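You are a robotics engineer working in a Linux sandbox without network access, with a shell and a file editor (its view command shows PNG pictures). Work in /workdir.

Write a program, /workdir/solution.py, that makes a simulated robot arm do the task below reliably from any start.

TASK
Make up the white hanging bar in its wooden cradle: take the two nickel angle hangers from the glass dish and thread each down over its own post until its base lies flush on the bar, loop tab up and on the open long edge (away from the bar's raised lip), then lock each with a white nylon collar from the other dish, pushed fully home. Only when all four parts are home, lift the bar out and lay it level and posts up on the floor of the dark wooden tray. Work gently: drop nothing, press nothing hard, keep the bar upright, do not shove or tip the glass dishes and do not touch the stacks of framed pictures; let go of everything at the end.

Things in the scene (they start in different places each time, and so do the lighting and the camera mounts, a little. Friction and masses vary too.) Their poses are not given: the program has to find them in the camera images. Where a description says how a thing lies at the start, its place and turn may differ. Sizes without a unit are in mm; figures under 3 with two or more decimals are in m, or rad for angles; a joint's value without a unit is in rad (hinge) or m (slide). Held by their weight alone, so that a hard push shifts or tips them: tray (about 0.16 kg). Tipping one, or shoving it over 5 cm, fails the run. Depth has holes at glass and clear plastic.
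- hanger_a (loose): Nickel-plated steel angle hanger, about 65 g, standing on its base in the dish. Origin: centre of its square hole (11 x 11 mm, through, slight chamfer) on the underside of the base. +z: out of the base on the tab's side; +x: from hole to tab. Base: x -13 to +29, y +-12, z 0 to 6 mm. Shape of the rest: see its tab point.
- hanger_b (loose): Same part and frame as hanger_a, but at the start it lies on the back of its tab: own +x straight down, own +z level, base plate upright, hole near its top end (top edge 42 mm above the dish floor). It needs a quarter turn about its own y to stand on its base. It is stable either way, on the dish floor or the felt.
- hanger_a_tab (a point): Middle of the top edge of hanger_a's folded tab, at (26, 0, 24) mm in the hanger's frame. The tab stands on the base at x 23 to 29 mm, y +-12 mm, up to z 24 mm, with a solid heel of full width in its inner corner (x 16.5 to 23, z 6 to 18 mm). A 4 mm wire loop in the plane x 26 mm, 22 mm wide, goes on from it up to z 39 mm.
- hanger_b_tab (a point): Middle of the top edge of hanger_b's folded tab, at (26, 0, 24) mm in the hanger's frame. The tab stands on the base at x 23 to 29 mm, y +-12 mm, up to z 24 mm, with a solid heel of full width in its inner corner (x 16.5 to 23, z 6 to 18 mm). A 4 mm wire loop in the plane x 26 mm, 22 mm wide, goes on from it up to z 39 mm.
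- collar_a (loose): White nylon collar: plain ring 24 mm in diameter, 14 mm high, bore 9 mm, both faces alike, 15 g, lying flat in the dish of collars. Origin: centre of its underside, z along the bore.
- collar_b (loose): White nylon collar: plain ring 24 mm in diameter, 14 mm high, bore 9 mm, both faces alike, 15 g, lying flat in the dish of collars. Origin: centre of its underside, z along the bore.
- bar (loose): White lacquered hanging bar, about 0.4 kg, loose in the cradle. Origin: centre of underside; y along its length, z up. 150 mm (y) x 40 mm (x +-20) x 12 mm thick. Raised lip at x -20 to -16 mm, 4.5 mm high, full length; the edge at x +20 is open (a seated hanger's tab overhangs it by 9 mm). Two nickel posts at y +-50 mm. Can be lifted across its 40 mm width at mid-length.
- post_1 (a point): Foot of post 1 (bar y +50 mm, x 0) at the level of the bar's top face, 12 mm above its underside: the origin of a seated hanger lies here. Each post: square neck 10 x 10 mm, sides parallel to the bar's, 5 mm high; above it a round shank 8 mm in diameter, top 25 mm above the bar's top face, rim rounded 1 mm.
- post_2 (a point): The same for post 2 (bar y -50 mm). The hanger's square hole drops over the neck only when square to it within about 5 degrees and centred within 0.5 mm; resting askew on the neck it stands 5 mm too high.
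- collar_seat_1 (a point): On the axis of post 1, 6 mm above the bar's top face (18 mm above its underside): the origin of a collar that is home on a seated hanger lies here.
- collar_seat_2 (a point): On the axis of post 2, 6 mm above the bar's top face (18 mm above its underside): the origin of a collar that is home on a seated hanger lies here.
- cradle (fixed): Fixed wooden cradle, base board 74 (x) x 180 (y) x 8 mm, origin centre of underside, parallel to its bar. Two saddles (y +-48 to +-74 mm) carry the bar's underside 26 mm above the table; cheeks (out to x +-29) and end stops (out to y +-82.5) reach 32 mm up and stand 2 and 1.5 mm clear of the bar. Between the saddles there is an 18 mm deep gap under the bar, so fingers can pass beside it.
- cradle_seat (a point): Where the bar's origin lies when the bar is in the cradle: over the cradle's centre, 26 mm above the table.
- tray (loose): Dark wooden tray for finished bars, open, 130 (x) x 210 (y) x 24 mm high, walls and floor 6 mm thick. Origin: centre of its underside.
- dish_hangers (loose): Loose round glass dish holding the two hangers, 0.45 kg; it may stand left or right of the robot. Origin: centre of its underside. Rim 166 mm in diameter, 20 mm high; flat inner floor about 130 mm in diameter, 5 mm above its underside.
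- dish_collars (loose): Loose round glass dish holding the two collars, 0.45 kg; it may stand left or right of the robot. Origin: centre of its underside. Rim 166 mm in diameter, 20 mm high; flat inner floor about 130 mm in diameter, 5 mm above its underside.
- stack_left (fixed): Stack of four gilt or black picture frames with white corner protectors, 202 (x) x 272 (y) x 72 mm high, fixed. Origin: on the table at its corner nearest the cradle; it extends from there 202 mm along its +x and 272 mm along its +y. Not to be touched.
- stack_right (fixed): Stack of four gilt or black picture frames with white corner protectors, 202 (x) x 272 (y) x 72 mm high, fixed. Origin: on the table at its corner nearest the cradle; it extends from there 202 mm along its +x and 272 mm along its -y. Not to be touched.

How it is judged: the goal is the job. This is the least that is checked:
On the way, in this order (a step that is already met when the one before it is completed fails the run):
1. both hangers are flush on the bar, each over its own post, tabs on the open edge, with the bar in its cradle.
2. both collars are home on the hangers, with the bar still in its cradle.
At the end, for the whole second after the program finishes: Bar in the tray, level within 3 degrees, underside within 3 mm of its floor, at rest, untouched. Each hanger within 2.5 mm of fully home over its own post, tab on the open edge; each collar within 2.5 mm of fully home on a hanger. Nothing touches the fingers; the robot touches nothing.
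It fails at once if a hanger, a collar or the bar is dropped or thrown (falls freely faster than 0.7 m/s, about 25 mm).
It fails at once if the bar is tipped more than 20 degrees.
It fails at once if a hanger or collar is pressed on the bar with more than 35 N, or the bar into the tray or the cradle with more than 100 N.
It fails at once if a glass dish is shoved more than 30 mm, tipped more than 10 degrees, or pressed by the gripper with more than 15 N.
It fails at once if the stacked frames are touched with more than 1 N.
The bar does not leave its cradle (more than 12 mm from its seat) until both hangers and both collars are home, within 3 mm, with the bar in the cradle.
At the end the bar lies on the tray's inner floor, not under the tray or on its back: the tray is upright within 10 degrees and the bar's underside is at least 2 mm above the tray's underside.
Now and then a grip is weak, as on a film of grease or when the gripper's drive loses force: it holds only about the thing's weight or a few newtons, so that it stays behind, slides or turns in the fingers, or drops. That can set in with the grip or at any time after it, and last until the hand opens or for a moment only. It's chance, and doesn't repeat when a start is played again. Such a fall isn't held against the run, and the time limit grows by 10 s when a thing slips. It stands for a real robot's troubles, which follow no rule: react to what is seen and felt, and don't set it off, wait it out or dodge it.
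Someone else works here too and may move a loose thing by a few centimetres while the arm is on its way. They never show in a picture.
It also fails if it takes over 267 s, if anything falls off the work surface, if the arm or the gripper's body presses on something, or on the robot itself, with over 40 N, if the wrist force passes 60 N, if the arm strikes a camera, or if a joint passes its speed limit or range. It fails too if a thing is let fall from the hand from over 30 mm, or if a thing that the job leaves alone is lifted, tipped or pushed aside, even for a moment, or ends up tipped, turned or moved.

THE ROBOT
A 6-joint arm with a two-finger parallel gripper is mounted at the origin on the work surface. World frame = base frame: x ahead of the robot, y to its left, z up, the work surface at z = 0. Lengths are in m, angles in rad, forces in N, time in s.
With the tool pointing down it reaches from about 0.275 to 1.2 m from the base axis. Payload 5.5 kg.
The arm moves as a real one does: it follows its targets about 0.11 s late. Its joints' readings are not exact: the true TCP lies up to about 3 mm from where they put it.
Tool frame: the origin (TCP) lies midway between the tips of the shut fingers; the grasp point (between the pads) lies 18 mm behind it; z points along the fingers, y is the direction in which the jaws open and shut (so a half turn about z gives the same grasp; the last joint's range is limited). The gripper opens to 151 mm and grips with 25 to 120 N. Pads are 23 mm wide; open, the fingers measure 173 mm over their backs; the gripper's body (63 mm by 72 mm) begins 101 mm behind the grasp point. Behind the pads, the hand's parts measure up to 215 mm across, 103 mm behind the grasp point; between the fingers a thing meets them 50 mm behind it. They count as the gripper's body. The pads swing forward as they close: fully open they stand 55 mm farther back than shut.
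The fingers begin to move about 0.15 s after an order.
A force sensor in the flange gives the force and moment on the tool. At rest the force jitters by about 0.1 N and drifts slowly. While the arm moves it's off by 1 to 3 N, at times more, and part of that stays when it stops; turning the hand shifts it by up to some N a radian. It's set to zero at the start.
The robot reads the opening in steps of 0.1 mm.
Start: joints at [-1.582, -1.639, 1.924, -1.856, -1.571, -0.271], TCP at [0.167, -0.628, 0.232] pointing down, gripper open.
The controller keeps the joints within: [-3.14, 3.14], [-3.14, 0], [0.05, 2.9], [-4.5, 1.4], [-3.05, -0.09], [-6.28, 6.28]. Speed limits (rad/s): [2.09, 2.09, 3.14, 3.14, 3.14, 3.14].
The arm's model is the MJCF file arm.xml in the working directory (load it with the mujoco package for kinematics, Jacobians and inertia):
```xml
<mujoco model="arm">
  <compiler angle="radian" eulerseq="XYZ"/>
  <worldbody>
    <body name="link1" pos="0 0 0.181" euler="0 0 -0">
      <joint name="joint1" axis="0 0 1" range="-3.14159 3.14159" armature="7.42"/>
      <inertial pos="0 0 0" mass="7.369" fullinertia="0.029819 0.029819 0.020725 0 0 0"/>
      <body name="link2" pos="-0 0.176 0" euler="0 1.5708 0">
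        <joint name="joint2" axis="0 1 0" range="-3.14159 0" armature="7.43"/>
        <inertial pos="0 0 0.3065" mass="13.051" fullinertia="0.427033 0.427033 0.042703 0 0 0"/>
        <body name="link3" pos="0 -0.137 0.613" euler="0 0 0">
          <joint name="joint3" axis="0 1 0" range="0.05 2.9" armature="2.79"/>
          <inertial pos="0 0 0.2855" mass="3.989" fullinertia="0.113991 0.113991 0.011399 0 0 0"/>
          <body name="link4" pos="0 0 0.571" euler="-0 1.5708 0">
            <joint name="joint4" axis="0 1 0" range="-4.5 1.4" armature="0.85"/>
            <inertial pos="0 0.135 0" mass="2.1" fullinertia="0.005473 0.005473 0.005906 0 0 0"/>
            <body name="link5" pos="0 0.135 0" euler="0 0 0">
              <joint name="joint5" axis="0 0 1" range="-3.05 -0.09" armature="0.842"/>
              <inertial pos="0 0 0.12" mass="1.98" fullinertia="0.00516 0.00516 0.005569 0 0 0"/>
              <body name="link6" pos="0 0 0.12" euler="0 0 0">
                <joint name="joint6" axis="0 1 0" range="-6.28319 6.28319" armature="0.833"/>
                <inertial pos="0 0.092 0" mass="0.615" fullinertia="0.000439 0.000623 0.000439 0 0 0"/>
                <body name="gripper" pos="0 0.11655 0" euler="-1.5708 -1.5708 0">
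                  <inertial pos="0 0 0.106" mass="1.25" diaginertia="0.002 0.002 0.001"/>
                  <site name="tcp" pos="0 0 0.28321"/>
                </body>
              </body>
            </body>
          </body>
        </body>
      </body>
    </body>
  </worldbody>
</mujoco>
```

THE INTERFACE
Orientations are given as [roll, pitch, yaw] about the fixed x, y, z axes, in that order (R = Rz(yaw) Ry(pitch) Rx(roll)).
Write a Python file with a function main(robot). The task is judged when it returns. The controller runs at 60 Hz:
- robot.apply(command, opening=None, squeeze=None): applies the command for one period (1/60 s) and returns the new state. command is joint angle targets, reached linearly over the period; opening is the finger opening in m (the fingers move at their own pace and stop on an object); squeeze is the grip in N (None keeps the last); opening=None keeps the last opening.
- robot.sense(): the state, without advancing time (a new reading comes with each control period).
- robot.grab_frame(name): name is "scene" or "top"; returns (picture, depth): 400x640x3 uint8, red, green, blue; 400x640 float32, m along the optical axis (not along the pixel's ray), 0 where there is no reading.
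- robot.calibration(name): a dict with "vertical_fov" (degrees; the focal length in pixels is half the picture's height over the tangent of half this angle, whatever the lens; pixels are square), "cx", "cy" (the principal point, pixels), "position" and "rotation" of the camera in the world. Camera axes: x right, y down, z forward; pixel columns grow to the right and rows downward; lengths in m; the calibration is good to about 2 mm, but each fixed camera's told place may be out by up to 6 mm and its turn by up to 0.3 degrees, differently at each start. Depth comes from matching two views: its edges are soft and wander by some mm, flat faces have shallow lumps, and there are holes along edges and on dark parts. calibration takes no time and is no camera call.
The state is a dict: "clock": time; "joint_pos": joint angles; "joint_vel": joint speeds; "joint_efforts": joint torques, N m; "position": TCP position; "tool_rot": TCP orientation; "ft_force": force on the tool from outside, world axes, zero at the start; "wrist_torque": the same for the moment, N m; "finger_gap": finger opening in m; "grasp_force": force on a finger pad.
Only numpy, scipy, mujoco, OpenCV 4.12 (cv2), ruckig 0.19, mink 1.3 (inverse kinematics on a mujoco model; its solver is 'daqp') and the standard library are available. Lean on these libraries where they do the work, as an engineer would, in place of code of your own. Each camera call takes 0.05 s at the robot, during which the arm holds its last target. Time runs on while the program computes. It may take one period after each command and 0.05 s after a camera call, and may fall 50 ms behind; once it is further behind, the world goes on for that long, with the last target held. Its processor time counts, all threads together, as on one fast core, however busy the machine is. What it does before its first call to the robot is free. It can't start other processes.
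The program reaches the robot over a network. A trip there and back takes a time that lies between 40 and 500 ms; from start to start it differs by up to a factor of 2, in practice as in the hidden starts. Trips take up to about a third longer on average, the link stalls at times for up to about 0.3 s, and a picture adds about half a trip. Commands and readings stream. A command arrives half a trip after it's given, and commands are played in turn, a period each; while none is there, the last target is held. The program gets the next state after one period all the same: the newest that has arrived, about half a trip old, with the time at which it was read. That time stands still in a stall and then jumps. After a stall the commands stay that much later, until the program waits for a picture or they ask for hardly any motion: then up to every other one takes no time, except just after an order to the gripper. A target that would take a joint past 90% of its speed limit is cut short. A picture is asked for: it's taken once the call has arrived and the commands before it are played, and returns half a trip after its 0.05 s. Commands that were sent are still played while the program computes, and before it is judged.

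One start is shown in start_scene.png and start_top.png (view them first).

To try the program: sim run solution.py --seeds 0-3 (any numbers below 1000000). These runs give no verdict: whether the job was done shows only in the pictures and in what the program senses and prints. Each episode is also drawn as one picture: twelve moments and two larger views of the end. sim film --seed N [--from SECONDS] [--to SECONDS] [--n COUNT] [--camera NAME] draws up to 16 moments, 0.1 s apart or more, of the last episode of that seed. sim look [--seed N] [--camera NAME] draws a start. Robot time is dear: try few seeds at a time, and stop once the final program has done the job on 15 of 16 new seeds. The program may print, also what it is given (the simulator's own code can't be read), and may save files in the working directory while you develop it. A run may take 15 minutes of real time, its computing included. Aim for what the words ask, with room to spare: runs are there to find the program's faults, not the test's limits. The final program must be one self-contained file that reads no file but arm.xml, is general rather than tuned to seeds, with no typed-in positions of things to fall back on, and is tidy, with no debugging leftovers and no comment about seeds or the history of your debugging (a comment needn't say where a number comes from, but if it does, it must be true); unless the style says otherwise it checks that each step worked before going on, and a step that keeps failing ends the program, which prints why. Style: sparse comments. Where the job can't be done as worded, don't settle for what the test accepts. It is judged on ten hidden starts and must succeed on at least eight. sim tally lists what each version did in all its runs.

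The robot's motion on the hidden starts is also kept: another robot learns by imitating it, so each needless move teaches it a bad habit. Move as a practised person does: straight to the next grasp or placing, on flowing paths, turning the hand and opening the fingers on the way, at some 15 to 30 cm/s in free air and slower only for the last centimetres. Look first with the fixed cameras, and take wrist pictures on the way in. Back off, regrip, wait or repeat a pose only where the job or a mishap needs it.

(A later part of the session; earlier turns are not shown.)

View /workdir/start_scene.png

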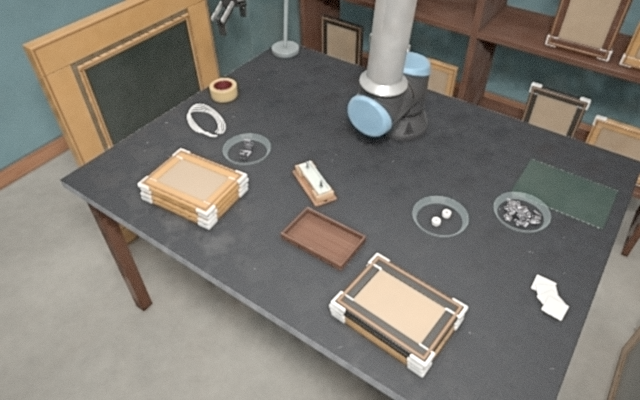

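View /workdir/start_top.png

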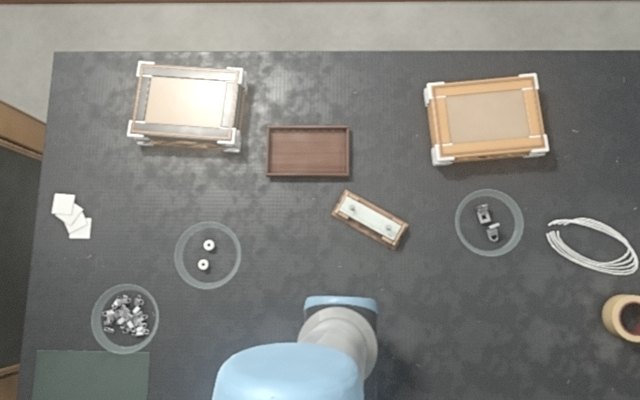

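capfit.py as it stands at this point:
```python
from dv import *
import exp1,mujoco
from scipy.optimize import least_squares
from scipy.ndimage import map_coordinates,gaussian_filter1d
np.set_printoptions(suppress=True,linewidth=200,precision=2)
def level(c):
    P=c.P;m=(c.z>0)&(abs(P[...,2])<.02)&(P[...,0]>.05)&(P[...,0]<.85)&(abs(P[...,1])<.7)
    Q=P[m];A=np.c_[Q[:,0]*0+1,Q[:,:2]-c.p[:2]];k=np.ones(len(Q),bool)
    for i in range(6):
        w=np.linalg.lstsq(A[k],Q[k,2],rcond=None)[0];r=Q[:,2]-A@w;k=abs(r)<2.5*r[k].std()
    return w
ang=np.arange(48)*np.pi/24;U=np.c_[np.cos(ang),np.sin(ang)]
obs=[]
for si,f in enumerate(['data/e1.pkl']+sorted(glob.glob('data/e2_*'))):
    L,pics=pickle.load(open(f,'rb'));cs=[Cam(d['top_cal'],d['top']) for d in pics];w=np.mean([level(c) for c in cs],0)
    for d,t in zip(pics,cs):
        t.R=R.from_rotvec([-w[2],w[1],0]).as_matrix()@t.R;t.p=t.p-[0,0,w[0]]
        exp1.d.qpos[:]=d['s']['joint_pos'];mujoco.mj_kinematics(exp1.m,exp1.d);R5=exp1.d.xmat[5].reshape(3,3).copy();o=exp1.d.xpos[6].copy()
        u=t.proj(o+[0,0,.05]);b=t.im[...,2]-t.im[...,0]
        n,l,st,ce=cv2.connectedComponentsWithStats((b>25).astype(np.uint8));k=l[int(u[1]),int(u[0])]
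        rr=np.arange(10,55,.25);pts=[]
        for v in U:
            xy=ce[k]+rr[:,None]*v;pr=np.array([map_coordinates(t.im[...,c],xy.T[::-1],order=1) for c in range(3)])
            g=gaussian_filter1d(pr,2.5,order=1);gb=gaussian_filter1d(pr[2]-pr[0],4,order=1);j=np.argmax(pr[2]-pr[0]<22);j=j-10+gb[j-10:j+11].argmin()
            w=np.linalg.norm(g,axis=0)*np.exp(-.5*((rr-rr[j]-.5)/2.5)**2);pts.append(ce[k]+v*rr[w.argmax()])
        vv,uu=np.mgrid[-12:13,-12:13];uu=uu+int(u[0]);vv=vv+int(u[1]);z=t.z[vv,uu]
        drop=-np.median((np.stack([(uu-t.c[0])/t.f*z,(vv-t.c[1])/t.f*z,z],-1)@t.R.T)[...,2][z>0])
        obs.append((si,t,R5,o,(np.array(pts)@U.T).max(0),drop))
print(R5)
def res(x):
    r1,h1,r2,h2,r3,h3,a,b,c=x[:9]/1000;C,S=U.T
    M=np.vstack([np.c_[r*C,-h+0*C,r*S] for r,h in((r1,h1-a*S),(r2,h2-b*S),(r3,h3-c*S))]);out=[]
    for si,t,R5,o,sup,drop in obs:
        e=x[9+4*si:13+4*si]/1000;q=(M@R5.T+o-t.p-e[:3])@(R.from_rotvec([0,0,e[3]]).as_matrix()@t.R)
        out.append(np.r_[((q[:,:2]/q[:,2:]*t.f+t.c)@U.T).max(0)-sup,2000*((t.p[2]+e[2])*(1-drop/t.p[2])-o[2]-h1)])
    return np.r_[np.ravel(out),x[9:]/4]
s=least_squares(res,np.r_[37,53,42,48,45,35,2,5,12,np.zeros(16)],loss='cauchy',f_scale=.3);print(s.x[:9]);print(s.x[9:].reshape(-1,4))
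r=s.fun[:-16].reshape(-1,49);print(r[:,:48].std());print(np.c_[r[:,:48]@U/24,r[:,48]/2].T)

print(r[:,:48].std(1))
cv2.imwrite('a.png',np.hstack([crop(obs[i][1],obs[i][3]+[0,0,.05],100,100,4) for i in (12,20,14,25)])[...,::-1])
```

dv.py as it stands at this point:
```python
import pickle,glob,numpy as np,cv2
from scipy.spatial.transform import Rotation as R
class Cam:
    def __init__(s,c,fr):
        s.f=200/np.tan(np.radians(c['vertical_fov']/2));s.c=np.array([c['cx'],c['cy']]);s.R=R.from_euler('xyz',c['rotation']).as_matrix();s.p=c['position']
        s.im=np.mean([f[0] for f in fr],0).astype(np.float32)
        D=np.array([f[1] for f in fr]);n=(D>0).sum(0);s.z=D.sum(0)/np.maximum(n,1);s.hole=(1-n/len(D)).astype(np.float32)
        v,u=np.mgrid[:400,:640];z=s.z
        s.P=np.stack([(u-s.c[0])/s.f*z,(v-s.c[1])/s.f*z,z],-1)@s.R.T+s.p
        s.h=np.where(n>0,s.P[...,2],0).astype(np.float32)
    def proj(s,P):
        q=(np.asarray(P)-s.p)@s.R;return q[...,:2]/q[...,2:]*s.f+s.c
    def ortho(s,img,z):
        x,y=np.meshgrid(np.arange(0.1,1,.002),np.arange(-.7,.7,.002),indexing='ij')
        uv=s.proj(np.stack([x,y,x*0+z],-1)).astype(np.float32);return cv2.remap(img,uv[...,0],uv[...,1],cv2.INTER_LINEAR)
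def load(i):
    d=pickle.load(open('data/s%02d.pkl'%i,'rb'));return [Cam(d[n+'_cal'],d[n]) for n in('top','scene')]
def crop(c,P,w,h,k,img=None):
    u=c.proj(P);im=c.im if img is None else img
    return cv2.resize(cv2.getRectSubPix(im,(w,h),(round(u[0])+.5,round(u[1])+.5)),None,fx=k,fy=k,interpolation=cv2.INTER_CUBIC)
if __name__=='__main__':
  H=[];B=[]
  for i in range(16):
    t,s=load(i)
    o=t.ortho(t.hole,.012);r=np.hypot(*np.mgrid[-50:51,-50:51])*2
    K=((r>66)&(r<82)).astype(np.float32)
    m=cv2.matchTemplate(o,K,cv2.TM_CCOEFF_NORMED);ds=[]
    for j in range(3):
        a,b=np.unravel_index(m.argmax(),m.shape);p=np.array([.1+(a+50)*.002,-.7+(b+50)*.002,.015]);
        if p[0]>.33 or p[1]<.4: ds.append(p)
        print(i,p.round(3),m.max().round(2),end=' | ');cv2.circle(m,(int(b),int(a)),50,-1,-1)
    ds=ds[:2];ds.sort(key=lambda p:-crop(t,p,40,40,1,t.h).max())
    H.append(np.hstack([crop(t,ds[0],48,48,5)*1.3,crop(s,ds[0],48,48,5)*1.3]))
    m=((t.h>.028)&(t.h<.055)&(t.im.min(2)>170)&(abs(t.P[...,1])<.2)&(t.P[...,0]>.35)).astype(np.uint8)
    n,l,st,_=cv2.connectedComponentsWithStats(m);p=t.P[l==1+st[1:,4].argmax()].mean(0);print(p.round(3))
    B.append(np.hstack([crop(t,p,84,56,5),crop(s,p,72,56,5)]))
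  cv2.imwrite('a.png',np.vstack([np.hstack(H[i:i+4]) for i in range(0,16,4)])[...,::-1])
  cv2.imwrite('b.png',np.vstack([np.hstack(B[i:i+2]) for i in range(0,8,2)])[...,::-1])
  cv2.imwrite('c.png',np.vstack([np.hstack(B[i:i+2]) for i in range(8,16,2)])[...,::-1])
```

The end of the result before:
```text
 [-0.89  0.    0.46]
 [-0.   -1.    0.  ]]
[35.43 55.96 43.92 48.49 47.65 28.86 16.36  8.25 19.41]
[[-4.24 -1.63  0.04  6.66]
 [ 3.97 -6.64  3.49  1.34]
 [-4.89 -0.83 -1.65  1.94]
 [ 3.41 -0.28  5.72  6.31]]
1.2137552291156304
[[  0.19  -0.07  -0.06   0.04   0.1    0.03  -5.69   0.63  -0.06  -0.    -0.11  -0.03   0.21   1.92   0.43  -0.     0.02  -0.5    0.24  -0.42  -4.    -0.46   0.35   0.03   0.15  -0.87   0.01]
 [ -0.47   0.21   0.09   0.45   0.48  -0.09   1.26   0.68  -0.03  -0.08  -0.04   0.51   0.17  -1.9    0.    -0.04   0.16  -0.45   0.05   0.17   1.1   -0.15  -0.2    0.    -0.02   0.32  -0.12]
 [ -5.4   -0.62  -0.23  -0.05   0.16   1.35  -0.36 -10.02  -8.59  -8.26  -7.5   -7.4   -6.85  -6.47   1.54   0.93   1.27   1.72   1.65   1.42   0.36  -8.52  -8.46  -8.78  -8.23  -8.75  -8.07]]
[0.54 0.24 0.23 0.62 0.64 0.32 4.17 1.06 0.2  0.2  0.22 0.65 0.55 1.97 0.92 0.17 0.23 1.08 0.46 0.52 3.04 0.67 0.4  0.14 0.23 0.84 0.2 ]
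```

```bash
cd /workdir; sed -i "s/loss='cauchy'/loss='soft_l1'/; s/-o\[2\]-h1)/-o[2]-.0537)/" capfit.py; python capfit.py 2>&1 | grep -v WARN | tail -10
```

```text
[ 29.58  23.39  43.88  54.68  47.68  35.04 -10.02   7.89  19.65]
[[-4.1  -1.7   5.86  7.22]
 [ 3.99 -6.24  9.01  0.12]
 [-4.83 -1.14  4.85  2.97]
 [ 3.45  0.07 11.61  5.64]]
1.127675200098296
[[ 0.34 -0.03 -0.07 -0.05  0.02 -0.02 -5.22  0.85  0.14  0.03 -0.01 -0.11  0.18  1.54  0.36 -0.13  0.01 -0.6   0.26 -0.5  -3.62 -0.24  0.55  0.14  0.28 -0.83  0.08]
 [-0.41  0.23  0.07  0.35  0.38 -0.17  0.9   0.31 -0.2  -0.28 -0.06  0.5   0.44 -1.54  0.23  0.09  0.25 -0.43  0.   -0.05  0.96 -0.3  -0.25 -0.07  0.01  0.33  0.04]
 [-0.41  4.33  4.68  4.76  4.97  5.86  4.44 -5.26 -3.82 -3.48 -2.72 -2.63 -2.07 -1.22  6.81  6.19  6.54  6.99  6.92  6.7   5.31 -3.6  -3.54 -3.86 -3.31 -3.83 -3.14]]
[0.55 0.25 0.23 0.59 0.6  0.37 3.8  1.04 0.26 0.28 0.21 0.65 0.62 1.63 0.92 0.21 0.27 1.1  0.46 0.53 2.77 0.65 0.51 0.18 0.29 0.82 0.19]
```

```bash
cd /workdir; sed -i "s/ w=np.linalg.norm(g/ ww=np.linalg.norm(g/; s/rr\[w.argmax/rr[ww.argmax/" capfit.py; python capfit.py 2>&1 | grep -v WARN | tail -10
```

```text
[37.75 57.15 43.82 51.05 47.72 31.44 14.26  7.55 19.68]
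[[-4.6  -0.12  7.29  5.21]
 [ 2.97 -2.76 -0.79  0.38]
 [-2.85 -0.02  9.15  1.54]
 [ 2.07 -0.09  0.35  6.3 ]]
0.6141664096120774
[[ 0.05  0.05  0.04 -0.01  0.05 -0.25 -0.58  0.38  0.02  0.07  0.06 -0.03 -0.06 -0.51  0.53  0.07  0.07 -0.43  0.21 -0.32 -0.95 -0.4   0.43  0.11  0.22 -0.77  0.  ]
 [ 0.   -0.06 -0.1   0.37  0.41 -0.07 -0.41  0.81 -0.08 -0.05 -0.09  0.39  0.19 -0.1  -0.07 -0.01  0.07 -0.38  0.01  0.28 -0.14 -0.12 -0.19  0.06  0.    0.34 -0.16]
 [ 0.26  0.29  0.33 -0.02  0.21  0.51 -0.06 -0.   -0.14  0.11  0.17 -0.26 -0.91  0.75  0.05 -0.37 -0.49  0.22  0.03 -0.09  0.17  0.12 -0.39 -0.33 -0.24 -0.26 -0.2 ]]
[0.4  0.2  0.24 0.59 0.6  0.38 0.82 1.03 0.2  0.21 0.23 0.59 0.52 0.62 0.95 0.19 0.23 1.06 0.44 0.51 1.05 0.67 0.43 0.17 0.26 0.79 0.21]
```

```bash
cd /workdir; python - <<'E'
s=open('capfit.py').read()
s=s.replace("(np.array(pts)@U.T).max(0),drop","(np.array(pts)@U.T),drop").replace("((q[:,:2]/q[:,2:]*t.f+t.c)@U.T).max(0)-sup","(((q[:,:2]/q[:,2:]*t.f+t.c)@U.T).max(0)-sup).min(1)")
s=s.replace("f_scale=.3);","f_scale=.3);s=least_squares(res,s.x,loss='cauchy',f_scale=.3);").replace("r=s.fun[:-16].reshape(-1,49);","r=np.clip(s.fun[:-16].reshape(-1,49),-.6,.6);")
open('capfit.py','w').write(s)
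E
python capfit.py 2>&1 | grep -v WARN | tail -10
```

```text
[43.1  52.02 44.79 48.15 47.68 31.17  7.62 10.12 19.95]
[[-4.66 -0.05  7.38  4.74]
 [ 2.96 -2.77 -0.78  0.39]
 [-2.98 -0.03  9.06  1.64]
 [ 1.99 -0.2   0.36  6.26]]
0.2893139776826144
[[ 0.1  -0.02  0.03  0.    0.03 -0.14 -0.13  0.21 -0.07 -0.    0.04 -0.08 -0.06 -0.12 -0.05  0.03  0.04  0.14  0.12 -0.1  -0.19 -0.09  0.27  0.    0.16 -0.24 -0.03]
 [ 0.01  0.   -0.02  0.08  0.08  0.04 -0.01  0.23  0.02  0.04 -0.    0.06  0.04 -0.04 -0.06  0.    0.08  0.02  0.07 -0.03  0.03  0.07 -0.13  0.14  0.09  0.22 -0.12]
 [ 0.3   0.3   0.3   0.02  0.26  0.3  -0.06  0.   -0.13  0.12  0.17 -0.25 -0.3   0.3   0.01 -0.3  -0.3   0.18 -0.01 -0.13  0.17  0.13 -0.3  -0.3  -0.24 -0.26 -0.2 ]]
[0.25 0.17 0.17 0.28 0.3  0.32 0.23 0.42 0.25 0.19 0.19 0.32 0.32 0.21 0.22 0.16 0.23 0.34 0.33 0.34 0.34 0.27 0.36 0.21 0.27 0.37 0.25]
```

```bash
cd /workdir; for h in 0510 0520 0530; do sed "s/-.0537)/-.$h)/" capfit.py > c2.py; echo 'print(s.cost)' >> c2.py; python c2.py 2>&1 | grep -v WARN | tail -11 | sed -n '1,6p;11p'; done
```

```text
  File "/workdir/c2.py", line 41
    cv2.imwrite('a.png',np.hstack([crop(obs[i][1],obs[i][3]+[0,0,.05],100,100,4) for i in (12,20,14,25)])[...,::-1])print(s.cost)
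                                                                                                                    ^^^^^
SyntaxError: invalid syntax
  File "/workdir/c2.py", line 41
    cv2.imwrite('a.png',np.hstack([crop(obs[i][1],obs[i][3]+[0,0,.05],100,100,4) for i in (12,20,14,25)])[...,::-1])print(s.cost)
                                                                                                                    ^^^^^
SyntaxError: invalid syntax
  File "/workdir/c2.py", line 41
    cv2.imwrite('a.png',np.hstack([crop(obs[i][1],obs[i][3]+[0,0,.05],100,100,4) for i in (12,20,14,25)])[...,::-1])print(s.cost)
                                                                                                                    ^^^^^
SyntaxError: invalid syntax
```

```bash
cd /workdir; for h in 0510 0520 0530; do sed "s/-.0537)/-.$h)/" capfit.py > c2.py; printf '\nprint(s.cost)' >> c2.py; python c2.py 2>&1 | grep -v WARN | tail -11 | sed -n '1,6p;11p'; done
```

```text
[43.08 46.07 44.77 42.32 47.68 25.25  7.56 10.14 19.95]
[[-4.65 -0.04  1.42  4.74]
 [ 2.96 -2.77 -6.7   0.39]
 [-2.98 -0.03  3.15  1.65]
 [ 1.99 -0.2  -5.56  6.27]]
0.28945634847333807
43.58075744510667
[43.1  48.31 44.8  44.36 47.68 27.45  7.64 10.09 19.94]
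[[-4.65 -0.05  3.62  4.74]
 [ 2.96 -2.77 -4.5   0.4 ]
 [-2.97 -0.03  5.34  1.64]
 [ 1.99 -0.2  -3.35  6.26]]
0.289456211964509
43.57723406355042
[43.08 50.52 44.76 46.77 47.68 29.66  7.59 10.18 19.93]
[[-4.66 -0.05  5.85  4.74]
 [ 2.96 -2.77 -2.3   0.39]
 [-2.98 -0.03  7.55  1.65]
 [ 1.98 -0.2  -1.14  6.27]]
0.2893920294726892
43.48959383201731
```

```bash
cd /workdir; mkdir -p src; cat > src/p1.py <<'E'
"""Make up the hanging bar (two hangers, two collars) and lay it in the tray.

Things are found by fitting their known shapes to the pictures. The top camera is tied to the
arm through the table plane and the blue cap on the wrist; the last millimetre is done by touch.
A hand pose is [x, y, z, yaw, lean], where lean is a turn about the jaw axis.
"""
from dataclasses import dataclass, replace

import cv2
import mujoco
import numpy as np
from scipy.ndimage import gaussian_filter1d, map_coordinates
from scipy.optimize import least_squares
from scipy.spatial.transform import Rotation

cv2.setNumThreads(1)
MM = 1e-3
DT = 1 / 60

DISH_FLOOR = 5 * MM
DISH_FLAT, DISH_RIM, DISH_HEIGHT = 65 * MM, 83 * MM, 20 * MM
TRAY_FLOOR = 6 * MM
CRADLE_SEAT = 26 * MM
BAR_THICK, BAR_WIDTH = 12 * MM, 40 * MM
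POST_Y, POST_HEIGHT, NECK_HEIGHT = 50 * MM, 25 * MM, 5 * MM
HANGER_THICK = 6 * MM
PART_WIDTH = 24 * MM


class Failure(Exception):
    """The job cannot go on."""


class Mishap(Exception):
    """A step went wrong and may be tried again."""


def rot_z(angle):
    c, s = np.cos(angle), np.sin(angle)
    return np.array([[c, -s, 0], [s, c, 0], [0, 0, 1]])


def rot(axes, angles):
    return Rotation.from_euler(axes, angles).as_matrix()


def wrap(angle, period=2 * np.pi):
    return (angle + period / 2) % period - period / 2


def heading(angle):
    return np.stack([np.cos(angle), np.sin(angle)], -1)


def distance(a, b):
    return np.linalg.norm(a[..., :2] - b[..., :2], axis=-1)


# ---------------------------------------------------------------- shapes

def prism(outline, z0, z1):
    return np.array([[x, y, z] for z in (z0, z1) for x, y in outline]) * MM


def box(x0, x1, y0, y1, z0, z1):
    return prism([(x0, y0), (x1, y0), (x1, y1), (x0, y1)], z0, z1)


def ring(inner, outer, z0, z1, angles):
    u = heading(angles)
    return [prism([inner * a, outer * a, outer * b, inner * b], z0, z1) for a, b in zip(u, u[1:])]


class Shape:
    """Six-sided blocks, grouped by paint; the origin lies on the surface the shape rests on."""
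    FACES = [[0, 1, 2, 3], [4, 5, 6, 7], [0, 1, 5, 4], [1, 2, 6, 5], [2, 3, 7, 6], [3, 0, 4, 7]]
    PAINTS = ["nickel", "nylon", "lacquer", "lip", "post", "board", "saddle"]

    def __init__(self, turn=np.eye(3), lift=0.0, **paints):
        self.turn, self.lift = turn, np.array([0, 0, lift])
        blocks = np.concatenate(list(paints.values())) @ turn.T + self.lift
        paint = np.concatenate([[self.PAINTS.index(k)] * 6 * len(v) for k, v in paints.items()])
        faces = blocks[:, self.FACES].reshape(-1, 4, 3)
        normals = np.cross(faces[:, 2] - faces[:, 0], faces[:, 3] - faces[:, 1])
        outward = faces.mean(1) - blocks.mean(1).repeat(6, 0)
        self.normals = normals * np.sign((normals * outward).sum(1))[:, None]
        self.faces, self.points = faces, blocks.reshape(-1, 3)
        self.labels = 1 + 3 * paint + abs(normals).argmax(1)
        self.middle = (self.points.min(0) + self.points.max(0)) / 2


def hanger_blocks():
    base = [box(-13, -5.5, -12, 12, 0, 6), box(-5.5, 5.5, -12, -5.5, 0, 6),
            box(-5.5, 5.5, 5.5, 12, 0, 6), box(5.5, 16.5, -12, 12, 0, 6)]
    corner = [box(*x, -12, 12, *z) for x in ((16.5, 23), (23, 29)) for z in ((0, 6), (6, 18))]
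    tab = [box(23, 29, -12, 12, 18, 24), box(24, 28, -11, -7, 24, 28), box(24, 28, 7, 11, 24, 28)]
    loop = [b[:, [2, 0, 1]] + [0, 0, 28 * MM] for b in ring(7, 11, 24, 28, np.linspace(0, np.pi, 5))]
    return base + corner + tab + loop


HANGER = Shape(nickel=hanger_blocks())
HANGER_ON_BACK = Shape(rot("y", np.pi / 2), 29 * MM, nickel=hanger_blocks())
HANGERS_ON_SIDE = [Shape(rot("x", s * np.pi / 2), 12 * MM, nickel=hanger_blocks()) for s in (1, -1)]
COLLAR = Shape(nylon=ring(4.5, 12.2, 0, 14, np.linspace(0, 2 * np.pi, 13)))
BAR = Shape(lacquer=[box(-20, 20, -75, 75, 0, 12)], lip=[box(-20, -16, -75, 75, 12, 16.5)],
            post=[box(-w, w, y - w, y + w, *z) for y in (-50, 50)
                  for w, z in ((5, (12, 17)), (3.4, (17, 37)))])
CRADLE = Shape(board=[box(-37, 37, -90, 90, 0, 8)],
               saddle=[b for s in (1, -1) for b in (
                   box(-29, 29, 48 * s, 82.5 * s, 8, 26), box(-29, 29, 76.5 * s, 82.5 * s, 26, 32),
                   box(-29, -22, 48 * s, 74 * s, 26, 32), box(22, 29, 48 * s, 74 * s, 26, 32))])


@dataclass(eq=False)
class Thing:
    shape: Shape
    position: np.ndarray
    yaw: float = 0.0

    def point(self, local):
        return self.position + np.asarray(local) @ rot_z(self.yaw).T

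    @property
    def middle(self):
        return self.point(self.shape.middle)

    def shifted(self, step, pivot):
        position = pivot + rot_z(step[2]) @ (self.position - pivot) + [step[0], step[1], 0]
        return replace(self, position=position, yaw=self.yaw + step[2])


# ---------------------------------------------------------------- cameras

class Camera:
    def __init__(self, calibration):
        self.focal = 200 / np.tan(np.radians(calibration["vertical_fov"]) / 2)
        self.centre = np.array([calibration["cx"], calibration["cy"]])
        self.position = np.array(calibration["position"], float)
        self.rotation = rot("xyz", calibration["rotation"])

    def project(self, points):
        local = (points - self.position) @ self.rotation
        return local[..., :2] / local[..., 2:] * self.focal + self.centre

    def rays(self, pixels):
        flat = (pixels - self.centre) / self.focal
        return flat @ self.rotation[:, :2].T + self.rotation[:, 2]

    def on_plane(self, pixels, z):
        rays = self.rays(pixels)
        return self.position + rays * (z - self.position[2]) / rays[..., 2:]

    def cloud(self, depth, stride=2):
        rows, cols = np.nonzero(depth[::stride, ::stride])
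        pixels = np.c_[cols, rows] * stride
        return self.position + self.rays(pixels) * depth[rows * stride, cols * stride, None]

    def level(self, depth):
        """Correct tilt and height so that the table comes out at z = 0."""
        cloud = self.cloud(depth)
        cloud = cloud[abs(cloud[:, 2]) < 0.025]
        terms = np.c_[np.ones(len(cloud)), cloud[:, :2] - self.position[:2]]
        keep = np.ones(len(cloud), bool)
        for _ in range(6):
            plane = np.linalg.lstsq(terms[keep], cloud[keep, 2], rcond=None)[0]
            error = cloud[:, 2] - terms @ plane
            keep = abs(error) < 2.5 * error[keep].std()
        self.rotation = rot("xy", [-plane[2], plane[1]]) @ self.rotation
        self.position[2] -= plane[0]

    def window(self, things, margin):
        pixels = self.project(np.vstack([t.point(t.shape.points) for t in things]))
        low = np.clip(np.floor(pixels.min(0)) - margin, 0, [638, 398]).astype(int)
        high = np.clip(np.ceil(pixels.max(0)) + margin + 1, low + 2, [640, 400]).astype(int)
        return np.s_[low[1]:high[1], low[0]:high[0]]

    def draw(self, things, window, fine=5):
        """Share of each pixel covered by each paint and face direction: rows x cols x paints x 3."""
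        rows, cols = window
        height, width = rows.stop - rows.start, cols.stop - cols.start
        faces = np.vstack([t.point(t.shape.faces) for t in things])
        normals = np.vstack([t.shape.normals @ rot_z(t.yaw).T for t in things])
        labels = np.concatenate([t.shape.labels for t in things])
        to_camera = self.position - faces.mean(1)
        order = np.lexsort((-np.linalg.norm(to_camera, axis=1), -to_camera[:, 2].round(5)))
        corners = (self.project(faces) - [cols.start, rows.start] + 0.5) * fine - 0.5
        corners = np.round(corners * 16).astype(np.int32)
        canvas = np.zeros((height * fine, width * fine), np.uint8)
        for i in order[(normals * to_camera).sum(1)[order] > 0]:
            cv2.fillConvexPoly(canvas, corners[i], int(labels[i]), shift=4)
        count = 1 + 3 * len(Shape.PAINTS)
        slots = count * np.arange(height * width).reshape(height, 1, width, 1)
        cover = np.bincount((slots + canvas.reshape(height, fine, width, fine)).ravel(),
                            minlength=count * height * width).astype(np.float32) / fine ** 2
        return cover.reshape(height, width, count)[..., 1:].reshape(height, width, -1, 3)


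def soften(image, sigma=0.85):
    return cv2.GaussianBlur(image, (0, 0), sigma).reshape(image.shape)


def grow(mask, pixels):
    kernel = cv2.getStructuringElement(cv2.MORPH_ELLIPSE, (2 * pixels + 1,) * 2)
    return cv2.dilate(mask.astype(np.uint8), kernel) > 0


class View:
    """One picture, with the pixels that the arm does not hide."""

    def __init__(self, camera, picture, depth, arm_balls):
        self.camera, self.depth = camera, depth
        self.colour = picture.astype(np.float32)
        self.grey = soften(cv2.cvtColor(self.colour, cv2.COLOR_RGB2GRAY), 0.6)
        hidden = np.zeros(depth.shape, np.uint8)
        for *centre, radius in arm_balls:
            offset = centre - camera.position
            ahead = offset @ camera.rotation[:, 2]
            if ahead > 0.1:
                size = camera.focal * radius * np.linalg.norm(offset) / ahead ** 2
                pixel = camera.project(np.array(centre)).round().astype(int)
                cv2.circle(hidden, pixel.tolist(), int(size) + 1, 1, -1)
        self.clear = hidden == 0

    def share_seen(self, thing):
        return self.clear[self.camera.window([thing], 1)].mean()

    def misfit(self, things, window, weight):
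        """Residual of the picture against the drawn things, each paint's brightness being free."""
        cover = self.camera.draw(things, window)
        cover = cover[:, :, cover.any((0, 1, 3))]
        used = weight > 0
        faces = soften(cover.reshape(*used.shape, -1).copy())[used].astype(float)
        paints = faces.reshape(len(faces), -1, 3).sum(2)
        terms = np.c_[np.ones(len(faces)), paints, faces] * weight[used, None]
        stiffness = np.r_[np.full(1 + paints.shape[1], 1e-3), np.full(faces.shape[1], 1.0)]
        seen = self.grey[window][used] * weight[used]
        tones = np.linalg.solve(terms.T @ terms + np.diag(stiffness), terms.T @ seen)
        return seen - terms @ tones

    def region(self, things, margin=2):
        window = self.camera.window(things, margin + 2)
        outline = self.camera.draw(things, window).sum((2, 3)) > 0.2
        return window, (grow(outline, margin) & self.clear[window]).astype(float)

    def fit(self, things, beside=(), rounds=5):
        """Slide and turn things as one to match the picture; also gives the contrast explained."""
        pivot = things[0].middle
        size = distance(things[0].shape.points, things[0].shape.middle).max()
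        probes = np.diag([0.8 * MM, 0.8 * MM, 1.2 * MM / size])[:2 if things[0].shape is COLLAR else 3]
        window, weight = self.region(things)
        if weight.sum() < 30:
            return things, 0.0

        def misfit(step):
            return self.misfit([t.shifted(step, pivot) for t in things] + list(beside), window, weight)

        step = np.zeros(3)
        error = misfit(step)
        for _ in range(rounds):
            slopes = np.array([misfit(step + p) - misfit(step - p) for p in probes]) / 2
            trust = 1 / (1 + (error / (3 * np.median(abs(error)) + 1)) ** 2)
            change = np.linalg.solve(slopes * trust @ slopes.T + np.eye(len(probes)), -slopes * trust @ error)
            step += np.clip(1.2 * change, -2.5, 2.5) @ probes
            error = misfit(step)
            if abs(change).max() < 0.1:
                break
        score = 1 - error.var() / (self.grey[window][weight > 0].var() + 4)
        return [t.shifted(step, pivot) for t in things], score

    def search(self, shape, centre, radius, taken=()):
        """Best match of a bright shape that rests at centre's height, within radius of it."""
        found = []
        for yaw in [0.0] if shape is COLLAR else np.arange(24) * np.pi / 12:
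            thing = Thing(shape, centre - rot_z(yaw) @ (shape.middle * [1, 1, 0]), yaw)
            rows, cols = self.camera.window([thing], 3)
            cover = self.camera.draw([thing], (rows, cols), 3).sum(2)
            template = soften(cover @ np.float32([0.7, 0.7, 1]))
            reach = int(radius * self.camera.focal / np.linalg.norm(centre - self.camera.position)) + 2
            top, left = max(rows.start - reach, 0), max(cols.start - reach, 0)
            area = self.grey[top:rows.stop + reach, left:cols.stop + reach]
            mask = grow(template > 0.3, 2).astype(np.float32)
            match = np.nan_to_num(cv2.matchTemplate(area, template, cv2.TM_CCOEFF_NORMED, mask=mask), posinf=0)
            shifts = np.indices(match.shape)[::-1].reshape(2, -1).T + [left - cols.start, top - rows.start]
            places = self.camera.on_plane(self.camera.project(thing.middle) + shifts, thing.middle[2])
            free = distance(places, centre) < radius
            for other in taken:
                free &= distance(places, other.middle) > 22 * MM
            scores = np.where(free, match.ravel(), -1)
            best = scores.argmax()
            found.append((scores[best], replace(thing, position=thing.position + places[best] - thing.middle)))
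        return max(found, key=lambda item: item[0])

    def plan(self, image, z):
        """The image resampled on the PLAN grid at height z."""
        pixels = self.camera.project(PLAN + [0, 0, z]).astype(np.float32)
        return cv2.remap(image.astype(np.float32), pixels, None, cv2.INTER_LINEAR)


# ---------------------------------------------------------------- finding things

CELL = 4 * MM
PLAN = np.stack(np.meshgrid(np.arange(0.1, 1.0, CELL), np.arange(-0.7, 0.7, CELL), [0.0],
                            indexing="ij"), -1)[:, :, 0]


def find_rectangle(evidence, size, band, yaws):
    """Place and yaw at which a rectangle is full of evidence and a band around it is not."""
    reach = int((np.hypot(*size) / 2 + band) / CELL) + 2
    offsets = (np.indices((2 * reach + 1,) * 2).transpose(1, 2, 0) - reach) * CELL
    best = (-np.inf,)
    for yaw in yaws:
        outside = (abs(offsets @ rot_z(yaw)[:2, :2]) - np.divide(size, 2)).max(-1)
        inner = np.clip(0.5 - outside / CELL, 0, 1)
        around = np.clip(0.5 - (outside - band) / CELL, 0, 1) - inner
        match = cv2.filter2D(evidence, -1, (inner - around) / inner.sum(), borderType=cv2.BORDER_CONSTANT)
        if match.max() > best[0]:
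            best = match.max(), PLAN.reshape(-1, 3)[match.argmax()], yaw
    return best


def find_dishes(view):
    """Glass walls leave rings of holes in the depth picture."""
    holes = view.plan(view.depth == 0, DISH_HEIGHT * 0.6)
    radii = np.hypot(*(np.indices((51, 51)) - 25)) * CELL
    template = ((radii > DISH_FLAT) & (radii < DISH_RIM)).astype(np.float32)
    match = cv2.matchTemplate(np.pad(holes, 25), template, cv2.TM_CCOEFF_NORMED)
    dishes = []
    while match.max() > 0.45:
        centre = PLAN.reshape(-1, 3)[match.argmax()]
        dishes.append(centre + [0, 0, DISH_FLOOR])
        match[distance(PLAN, centre) < 1.7 * DISH_RIM] = 0
    return dishes


def find_parts(view, shapes, centre, radius, count):
    """Up to count parts, each resting as one of shapes, with their scores."""
    parts, scores = [], []
    for _ in range(count):
        guesses = [view.search(shape, centre, radius, parts) for shape in shapes]
        least = max(0.5, max(match for match, _ in guesses) - 0.1)
        fits = [view.fit([guess], parts) for match, guess in guesses if match > least]
        if not fits:
            break
        (part,), score = max(fits, key=lambda item: item[1])
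        parts.append(part)
        scores.append(score)
    return parts, scores


def heights(view):
    pixels = np.indices(view.depth.shape)[::-1].transpose(1, 2, 0)
    z = view.camera.position[2] + view.camera.rays(pixels)[..., 2] * view.depth
    return np.where(view.depth > 0, z, 0)


def guess_bar(view, floor):
    """Rough pose of the bar: a white strip whose top is a bar's thickness above floor."""
    top = floor + BAR_THICK
    white = np.clip((view.colour.min(2) - 110) / 70, 0, 1) * (abs(heights(view) - top) < 14 * MM)
    score, centre, yaw = find_rectangle(view.plan(white, top), (BAR_WIDTH, 0.15), 12 * MM,
                                        np.radians(np.arange(-90, 90, 5)))
    return Thing(BAR, centre + [0, 0, floor], yaw), score


def lip_shadow(view, bar):
    """How much darker than its surroundings the line of the lip's inner face is."""
    lines = [[[x * MM, y * MM, 14 * MM] for y in range(-36, 37, 3)] for x in np.arange(-23, -8.9, 0.5)]
    pixels = view.camera.project(bar.point(lines))
    profile = map_coordinates(view.colour[..., 1], pixels.T[::-1], order=1).mean(0)
    return (np.minimum(profile[:-14], profile[14:]) - profile[7:-7]).max()


def find_tray(views, cradle, yaws):
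    """The tray is the reddish-brown rectangle; what the arm or the cradle hides counts for nothing."""
    evidence, seen = 0, 0
    for view in views:
        red, green, blue = np.moveaxis(view.colour, 2, 0)
        brown = (red - green > 0.05 * red + 6) & (red - green > 1.1 * (green - blue))
        evidence += view.plan((2.0 * brown - 1) * view.clear, 16 * MM)
        seen += view.plan(view.clear, 16 * MM)
    evidence /= np.maximum(seen, 1)
    evidence[(abs((PLAN - cradle.position) @ rot_z(cradle.yaw))[..., :2] < [0.043, 0.096]).all(-1)] = -1
    score, centre, yaw = find_rectangle(evidence, (0.13, 0.21), 8 * MM, yaws)
    return centre + [0, 0, TRAY_FLOOR], yaw, score
E
cat > t1.py <<'E'
import pickle,time,sys
exec(open('src/p1.py').read())
np.set_printoptions(suppress=True,linewidth=220,precision=2)
def show(v,things,k=6,size=None):
    c=v.camera.project(np.mean([t.middle for t in things],0)).astype(int);w,h=size;x0,y0=c[0]-w//2,c[1]-h//2
    im=cv2.resize(v.colour[y0:y0+h,x0:x0+w],None,fx=k,fy=k,interpolation=cv2.INTER_CUBIC).clip(0,255).astype(np.uint8)
    for t in things:
        m=np.zeros(im.shape[:2],np.uint8)
        for f in t.point(t.shape.faces): cv2.fillConvexPoly(m,(((v.camera.project(f)-[x0,y0]+.5)*k-.5)*16).astype(np.int32),1,shift=4)
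        cv2.drawContours(im,cv2.findContours(m,cv2.RETR_LIST,cv2.CHAIN_APPROX_NONE)[0],-1,(255,0,0),1)
    return im
if __name__=='__main__':
  O=[]
  for i in range(16):
    d=pickle.load(open('data/s%02d.pkl'%i,'rb'));V=[];T=[time.process_time()]
    for n in('top','scene'):
        c=Camera(d[n+'_cal']);c.level(d[n][0][1]);V.append(View(c,*d[n][0],[]))
    t,s=V;T.append(time.process_time())
    bar,sc=guess_bar(t,CRADLE_SEAT);cr=Thing(CRADLE,bar.position*[1,1,0],bar.yaw);T.append(time.process_time())
    (bar,cr),s1=t.fit([bar,cr]);(b2,),s2=t.fit([bar],[cr]);(b3,c3),s3=s.fit([bar,cr],rounds=10);(b3,c3),s3=s.fit([b3,c3]);(b4,),s4=s.fit([b3],[c3]);T.append(time.process_time())
    print(i,'bar',np.array([sc,s1,s2,s3]),(b2.position-bar.position)[:2]*1e3,'%.2f'%np.degrees(b2.yaw-bar.yaw),'scene',(b3.position-bar.position)[:2]*1e3,'%.2f'%np.degrees(b3.yaw-bar.yaw),(b4.position-b3.position)[:2]*1e3,'lip',np.array([lip_shadow(v,replace(b,yaw=b.yaw+a)) for v,b in((t,bar),(s,b3)) for a in(0,np.pi)]))
    tr=find_tray([t],cr,np.radians(np.arange(-90,90,5)));tr2=find_tray([s],cr,np.radians(np.arange(-90,90,5)));T.append(time.process_time());print('   tray',tr[0]*1e3,np.array(tr[1:]),tr2[0]*1e3,np.array(tr2[1:]))
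    H=[];C=[]
    for ds in find_dishes(t):
        H.append(find_parts(t,[HANGER,HANGER_ON_BACK],ds,.06,2));C.append(find_parts(t,[COLLAR],ds,.06,2))
    T.append(time.process_time())
    print('   H',*[np.array(h[1]) for h in H],'C',*[np.array(h[1]) for h in C],np.diff(T))
    h=max(H,key=lambda a:sum(a[1]))[0];c=max(C,key=lambda a:sum(a[1]))[0]
    O.append(np.hstack([show(t,h,4,(50,50)),show(t,c,4,(36,50)),show(t,[b2],4,(74,50))]))
  O+=[O[0]*0]*2
  cv2.imwrite('a.png',np.vstack([np.hstack(O[i:i+3]) for i in range(0,18,3)])[...,::-1])
E
OMP_NUM_THREADS=1 OPENBLAS_NUM_THREADS=1 python t1.py
```

View /workdir/a.png

```text
0 bar [0.75 0.95 0.92 0.91] [ 0.27 -0.64] 0.21 scene [-6.59 -1.75] -0.30 [-1.24 -0.7 ] lip [ 5.37 -1.34 -1.18  0.  ]
   tray [676.  -4.   6.] [-0.17  1.05] [672.   4.   6.] [-0.17  1.01]
   H [0.87 0.87] [0.74 0.68] [0.41 0.35] C [0.6  0.52] [0.96 0.98] [0.56 0.5 ] [0.02 0.14 0.17 0.25 0.64]
1 bar [0.72 0.93 0.88 0.93] [ 1.4  -2.44] -0.93 scene [ 1.19 -6.28] -0.26 [ 0.85 -0.69] lip [  0.89   0.   -21.64   0.  ]
   tray [644. -40.   6.] [0.09 1.11] [648. -40.   6.] [0.09 1.01]
   H [0.92 0.87] [0.74 0.75] [0.53 0.38] C [0.5  0.49] [0.96 0.96] [0.63 0.58] [0.02 0.14 0.2  0.25 0.6 ]
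2 bar [0.81 0.92 0.87 0.94] [-0.22 -2.21] 0.45 scene [-7.76 -1.51] 0.06 [0.86 0.19] lip [10.15 -4.51 -3.01  0.  ]
   tray [604.  12.   6.] [-0.09  1.08] [608.  24.   6.] [-0.09  0.96]
   H [0.87 0.87] [0.75 0.63] [0.52 0.51] C [0.65 0.55] [0.98 0.98] [0.53 0.4 ] [0.02 0.14 0.2  0.25 0.62]
3 bar [0.78 0.92 0.87 0.98] [-1.33 -1.35] 0.04 scene [-3.9  -1.05] 0.15 [0.74 0.08] lip [ 9.84 -9.64  0.86  0.  ]
   tray [700. -24.   6.] [-0.17  1.07] [708. -12.   6.] [-0.17  0.96]
   H [0.72 0.73] [0.91 0.76] [0.56 0.49] C [0.96 0.96] [0.61 0.59] [0.64 0.39] [0.02 0.15 0.18 0.25 0.62]
4 bar [0.76 0.86 0.71 0.87] [ 1.02 -0.43] -0.08 scene [ 4.64 -1.42] -0.36 [-0.22  0.57] lip [15.49 -0.44  2.47 -3.5 ]
   tray [612.  28.   6.] [0.09 1.08] [616.  28.   6.] [0.09 1.02]
   H [0.87 0.87] [0.75 0.74] [0.5  0.54] C [0.51 0.54] [0.96 0.97] [0.51 0.69] [0.02 0.14 0.19 0.24 0.63]
5 bar [0.76 0.94 0.9  0.92] [ 0.36 -0.82] -0.28 scene [-0.92 -3.09] -0.23 [1.11 0.97] lip [  7.15  -2.51 -27.76   0.  ]
   tray [660.  48.   6.] [0.  1.1] [668.  56.   6.] [0.   0.97]
   H [0.74 0.73] [0.89 0.87] [0.54 0.49] C [0.97 0.95] [0.49 0.47] [0.46 0.55] [0.02 0.14 0.16 0.24 0.62]
6 bar [0.76 0.91 0.8  0.95] [1.57 1.31] -0.02 scene [12.74  2.45] 0.45 [0.43 0.59] lip [ 9.18 -1.48 -3.59 -1.87]
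   tray [640. -32.   6.] [0.09 1.09] [652. -28.   6.] [0.09 1.01]
   H [0.87 0.91] [0.75 0.75] [0.63 0.46] C [0.52 0.63] [0.98 0.98] [0.59 0.55] [0.02 0.14 0.2  0.24 0.58]
7 bar [0.79 0.92 0.88 0.98] [-1.08 -0.49] 0.53 scene [-1.25  0.65] -0.55 [0.25 0.82] lip [ 5.18 -0.51  0.95 -0.01]
   tray [672. -88.   6.] [-0.09  1.05] [ 664. -100.    6.] [-0.09  0.95]
   H [0.82 0.59] [0.75 0.74] [0.5  0.42] C [0.49 0.37] [0.97 0.96] [0.62 0.56] [0.02 0.14 0.14 0.25 0.61]
8 bar [0.81 0.93 0.83 0.92] [0.45 1.16] -0.47 scene [-1.3   3.16] -0.30 [0.18 0.79] lip [ 0.59 -2.18 -2.36 -3.94]
   tray [692.  20.   6.] [0.17 1.  ] [688.  24.   6.] [0.17 1.  ]
   H [0.87 0.85] [0.78 0.77] [0.48 0.67] C [0.52 0.58] [0.93 0.93] [0.59 0.61] [0.02 0.14 0.16 0.24 0.63]
9 bar [0.74 0.94 0.87 0.92] [ 0.7  -0.12] -0.39 scene [-10.24  -4.48] -0.10 [-1.08  0.74] lip [ 8.23 -3.28 -2.3  -0.02]
   tray [648.  48.   6.] [-0.09  1.02] [628.  40.   6.] [-0.09  0.96]
   H [0.73 0.76] [0.92 0.88] [0.39 0.4 ] C [0.94 0.95] [0.61 0.53] [0.52 0.44] [0.02 0.14 0.22 0.25 0.61]
10 bar [0.75 0.95 0.92 0.94] [ 1.14 -0.33] -0.59 scene [0.11 8.51] 0.06 [0.24 0.32] lip [ 4.11  0.03 -2.24 -0.01]
   tray [612.  -4.   6.] [-0.09  1.08] [612.  12.   6.] [-0.09  1.03]
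   H [0.89 0.85] [0.66 0.7 ] [0.58 0.41] C [0.67 0.68] [0.98 0.97] [0.58 0.55] [0.02 0.14 0.18 0.25 0.59]
11 bar [0.74 0.94 0.93 0.9 ] [ 0.34 -0.73] 0.10 scene [ 6.09 -2.01] 0.59 [-0.75 -0.38] lip [ 6.33 -0.04  5.04 -3.28]
   tray [716. -28.   6.] [0.17 1.08] [724. -28.   6.] [0.17 0.99]
   H [0.79 0.74] [0.93 0.82] [0.53 0.61] C [0.97 0.97] [0.61 0.58] [0.66 0.59] [0.02 0.14 0.2  0.25 0.62]
12 bar [0.73 0.95 0.91 0.93] [0.15 0.92] -0.11 scene [ 1.44 11.08] 0.24 [-0.1  -0.42] lip [  9.76  -3.21 -26.81  -0.28]
   tray [628.  56.   6.] [0.09 1.07] [636.  72.   6.] [0.09 1.07]
   H [0.68 0.69] [0.81 0.71] [0.59 0.46] C [0.99 0.97] [0.49 0.46] [0.63 0.53] [0.02 0.14 0.15 0.24 0.63]
13 bar [0.71 0.96 0.91 0.91] [0.46 0.31] -0.04 scene [-8.22 -3.19] 0.11 [-0.01  3.32] lip [ 3.68 -2.34 -0.46 -0.05]
   tray [696.  20.   6.] [-0.09  1.05] [680.  12.   6.] [-0.09  0.97]
   H [0.9  0.81] [0.72 0.73] [0.42 0.47] C [0.55 0.46] [0.94 0.95] [0.52 0.4 ] [0.02 0.14 0.2  0.24 0.63]
14 bar [0.74 0.92 0.86 0.94] [-0.89  0.15] -0.14 scene [-0.35 -6.92] -0.19 [3.14 2.01] lip [  5.8   -6.91 -10.95  -0.13]
   tray [616.  76.   6.] [0.   1.09] [620.  72.   6.] [0. 1.]
   H [0.91 0.9 ] [0.76 0.73] [0.37 0.4 ] C [0.61 0.57] [0.99 0.97] [0.65 0.44] [0.02 0.14 0.2  0.25 0.63]
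15 bar [0.79 0.93 0.92 0.92] [1.3 0.1] -0.18 scene [-7.62  0.94] -0.30 [ 0.94 -1.61] lip [ 5.74 -1.96 -1.37  0.  ]
   tray [684.  68.   6.] [-0.09  1.11] [672.  60.   6.] [-0.09  0.96]
   H [0.79 0.78] [0.64 0.7 ] [0.62 0.44] C [0.65 0.52] [0.96 0.95] [0.66 0.48] [0.02 0.14 0.23 0.25 0.65]
```

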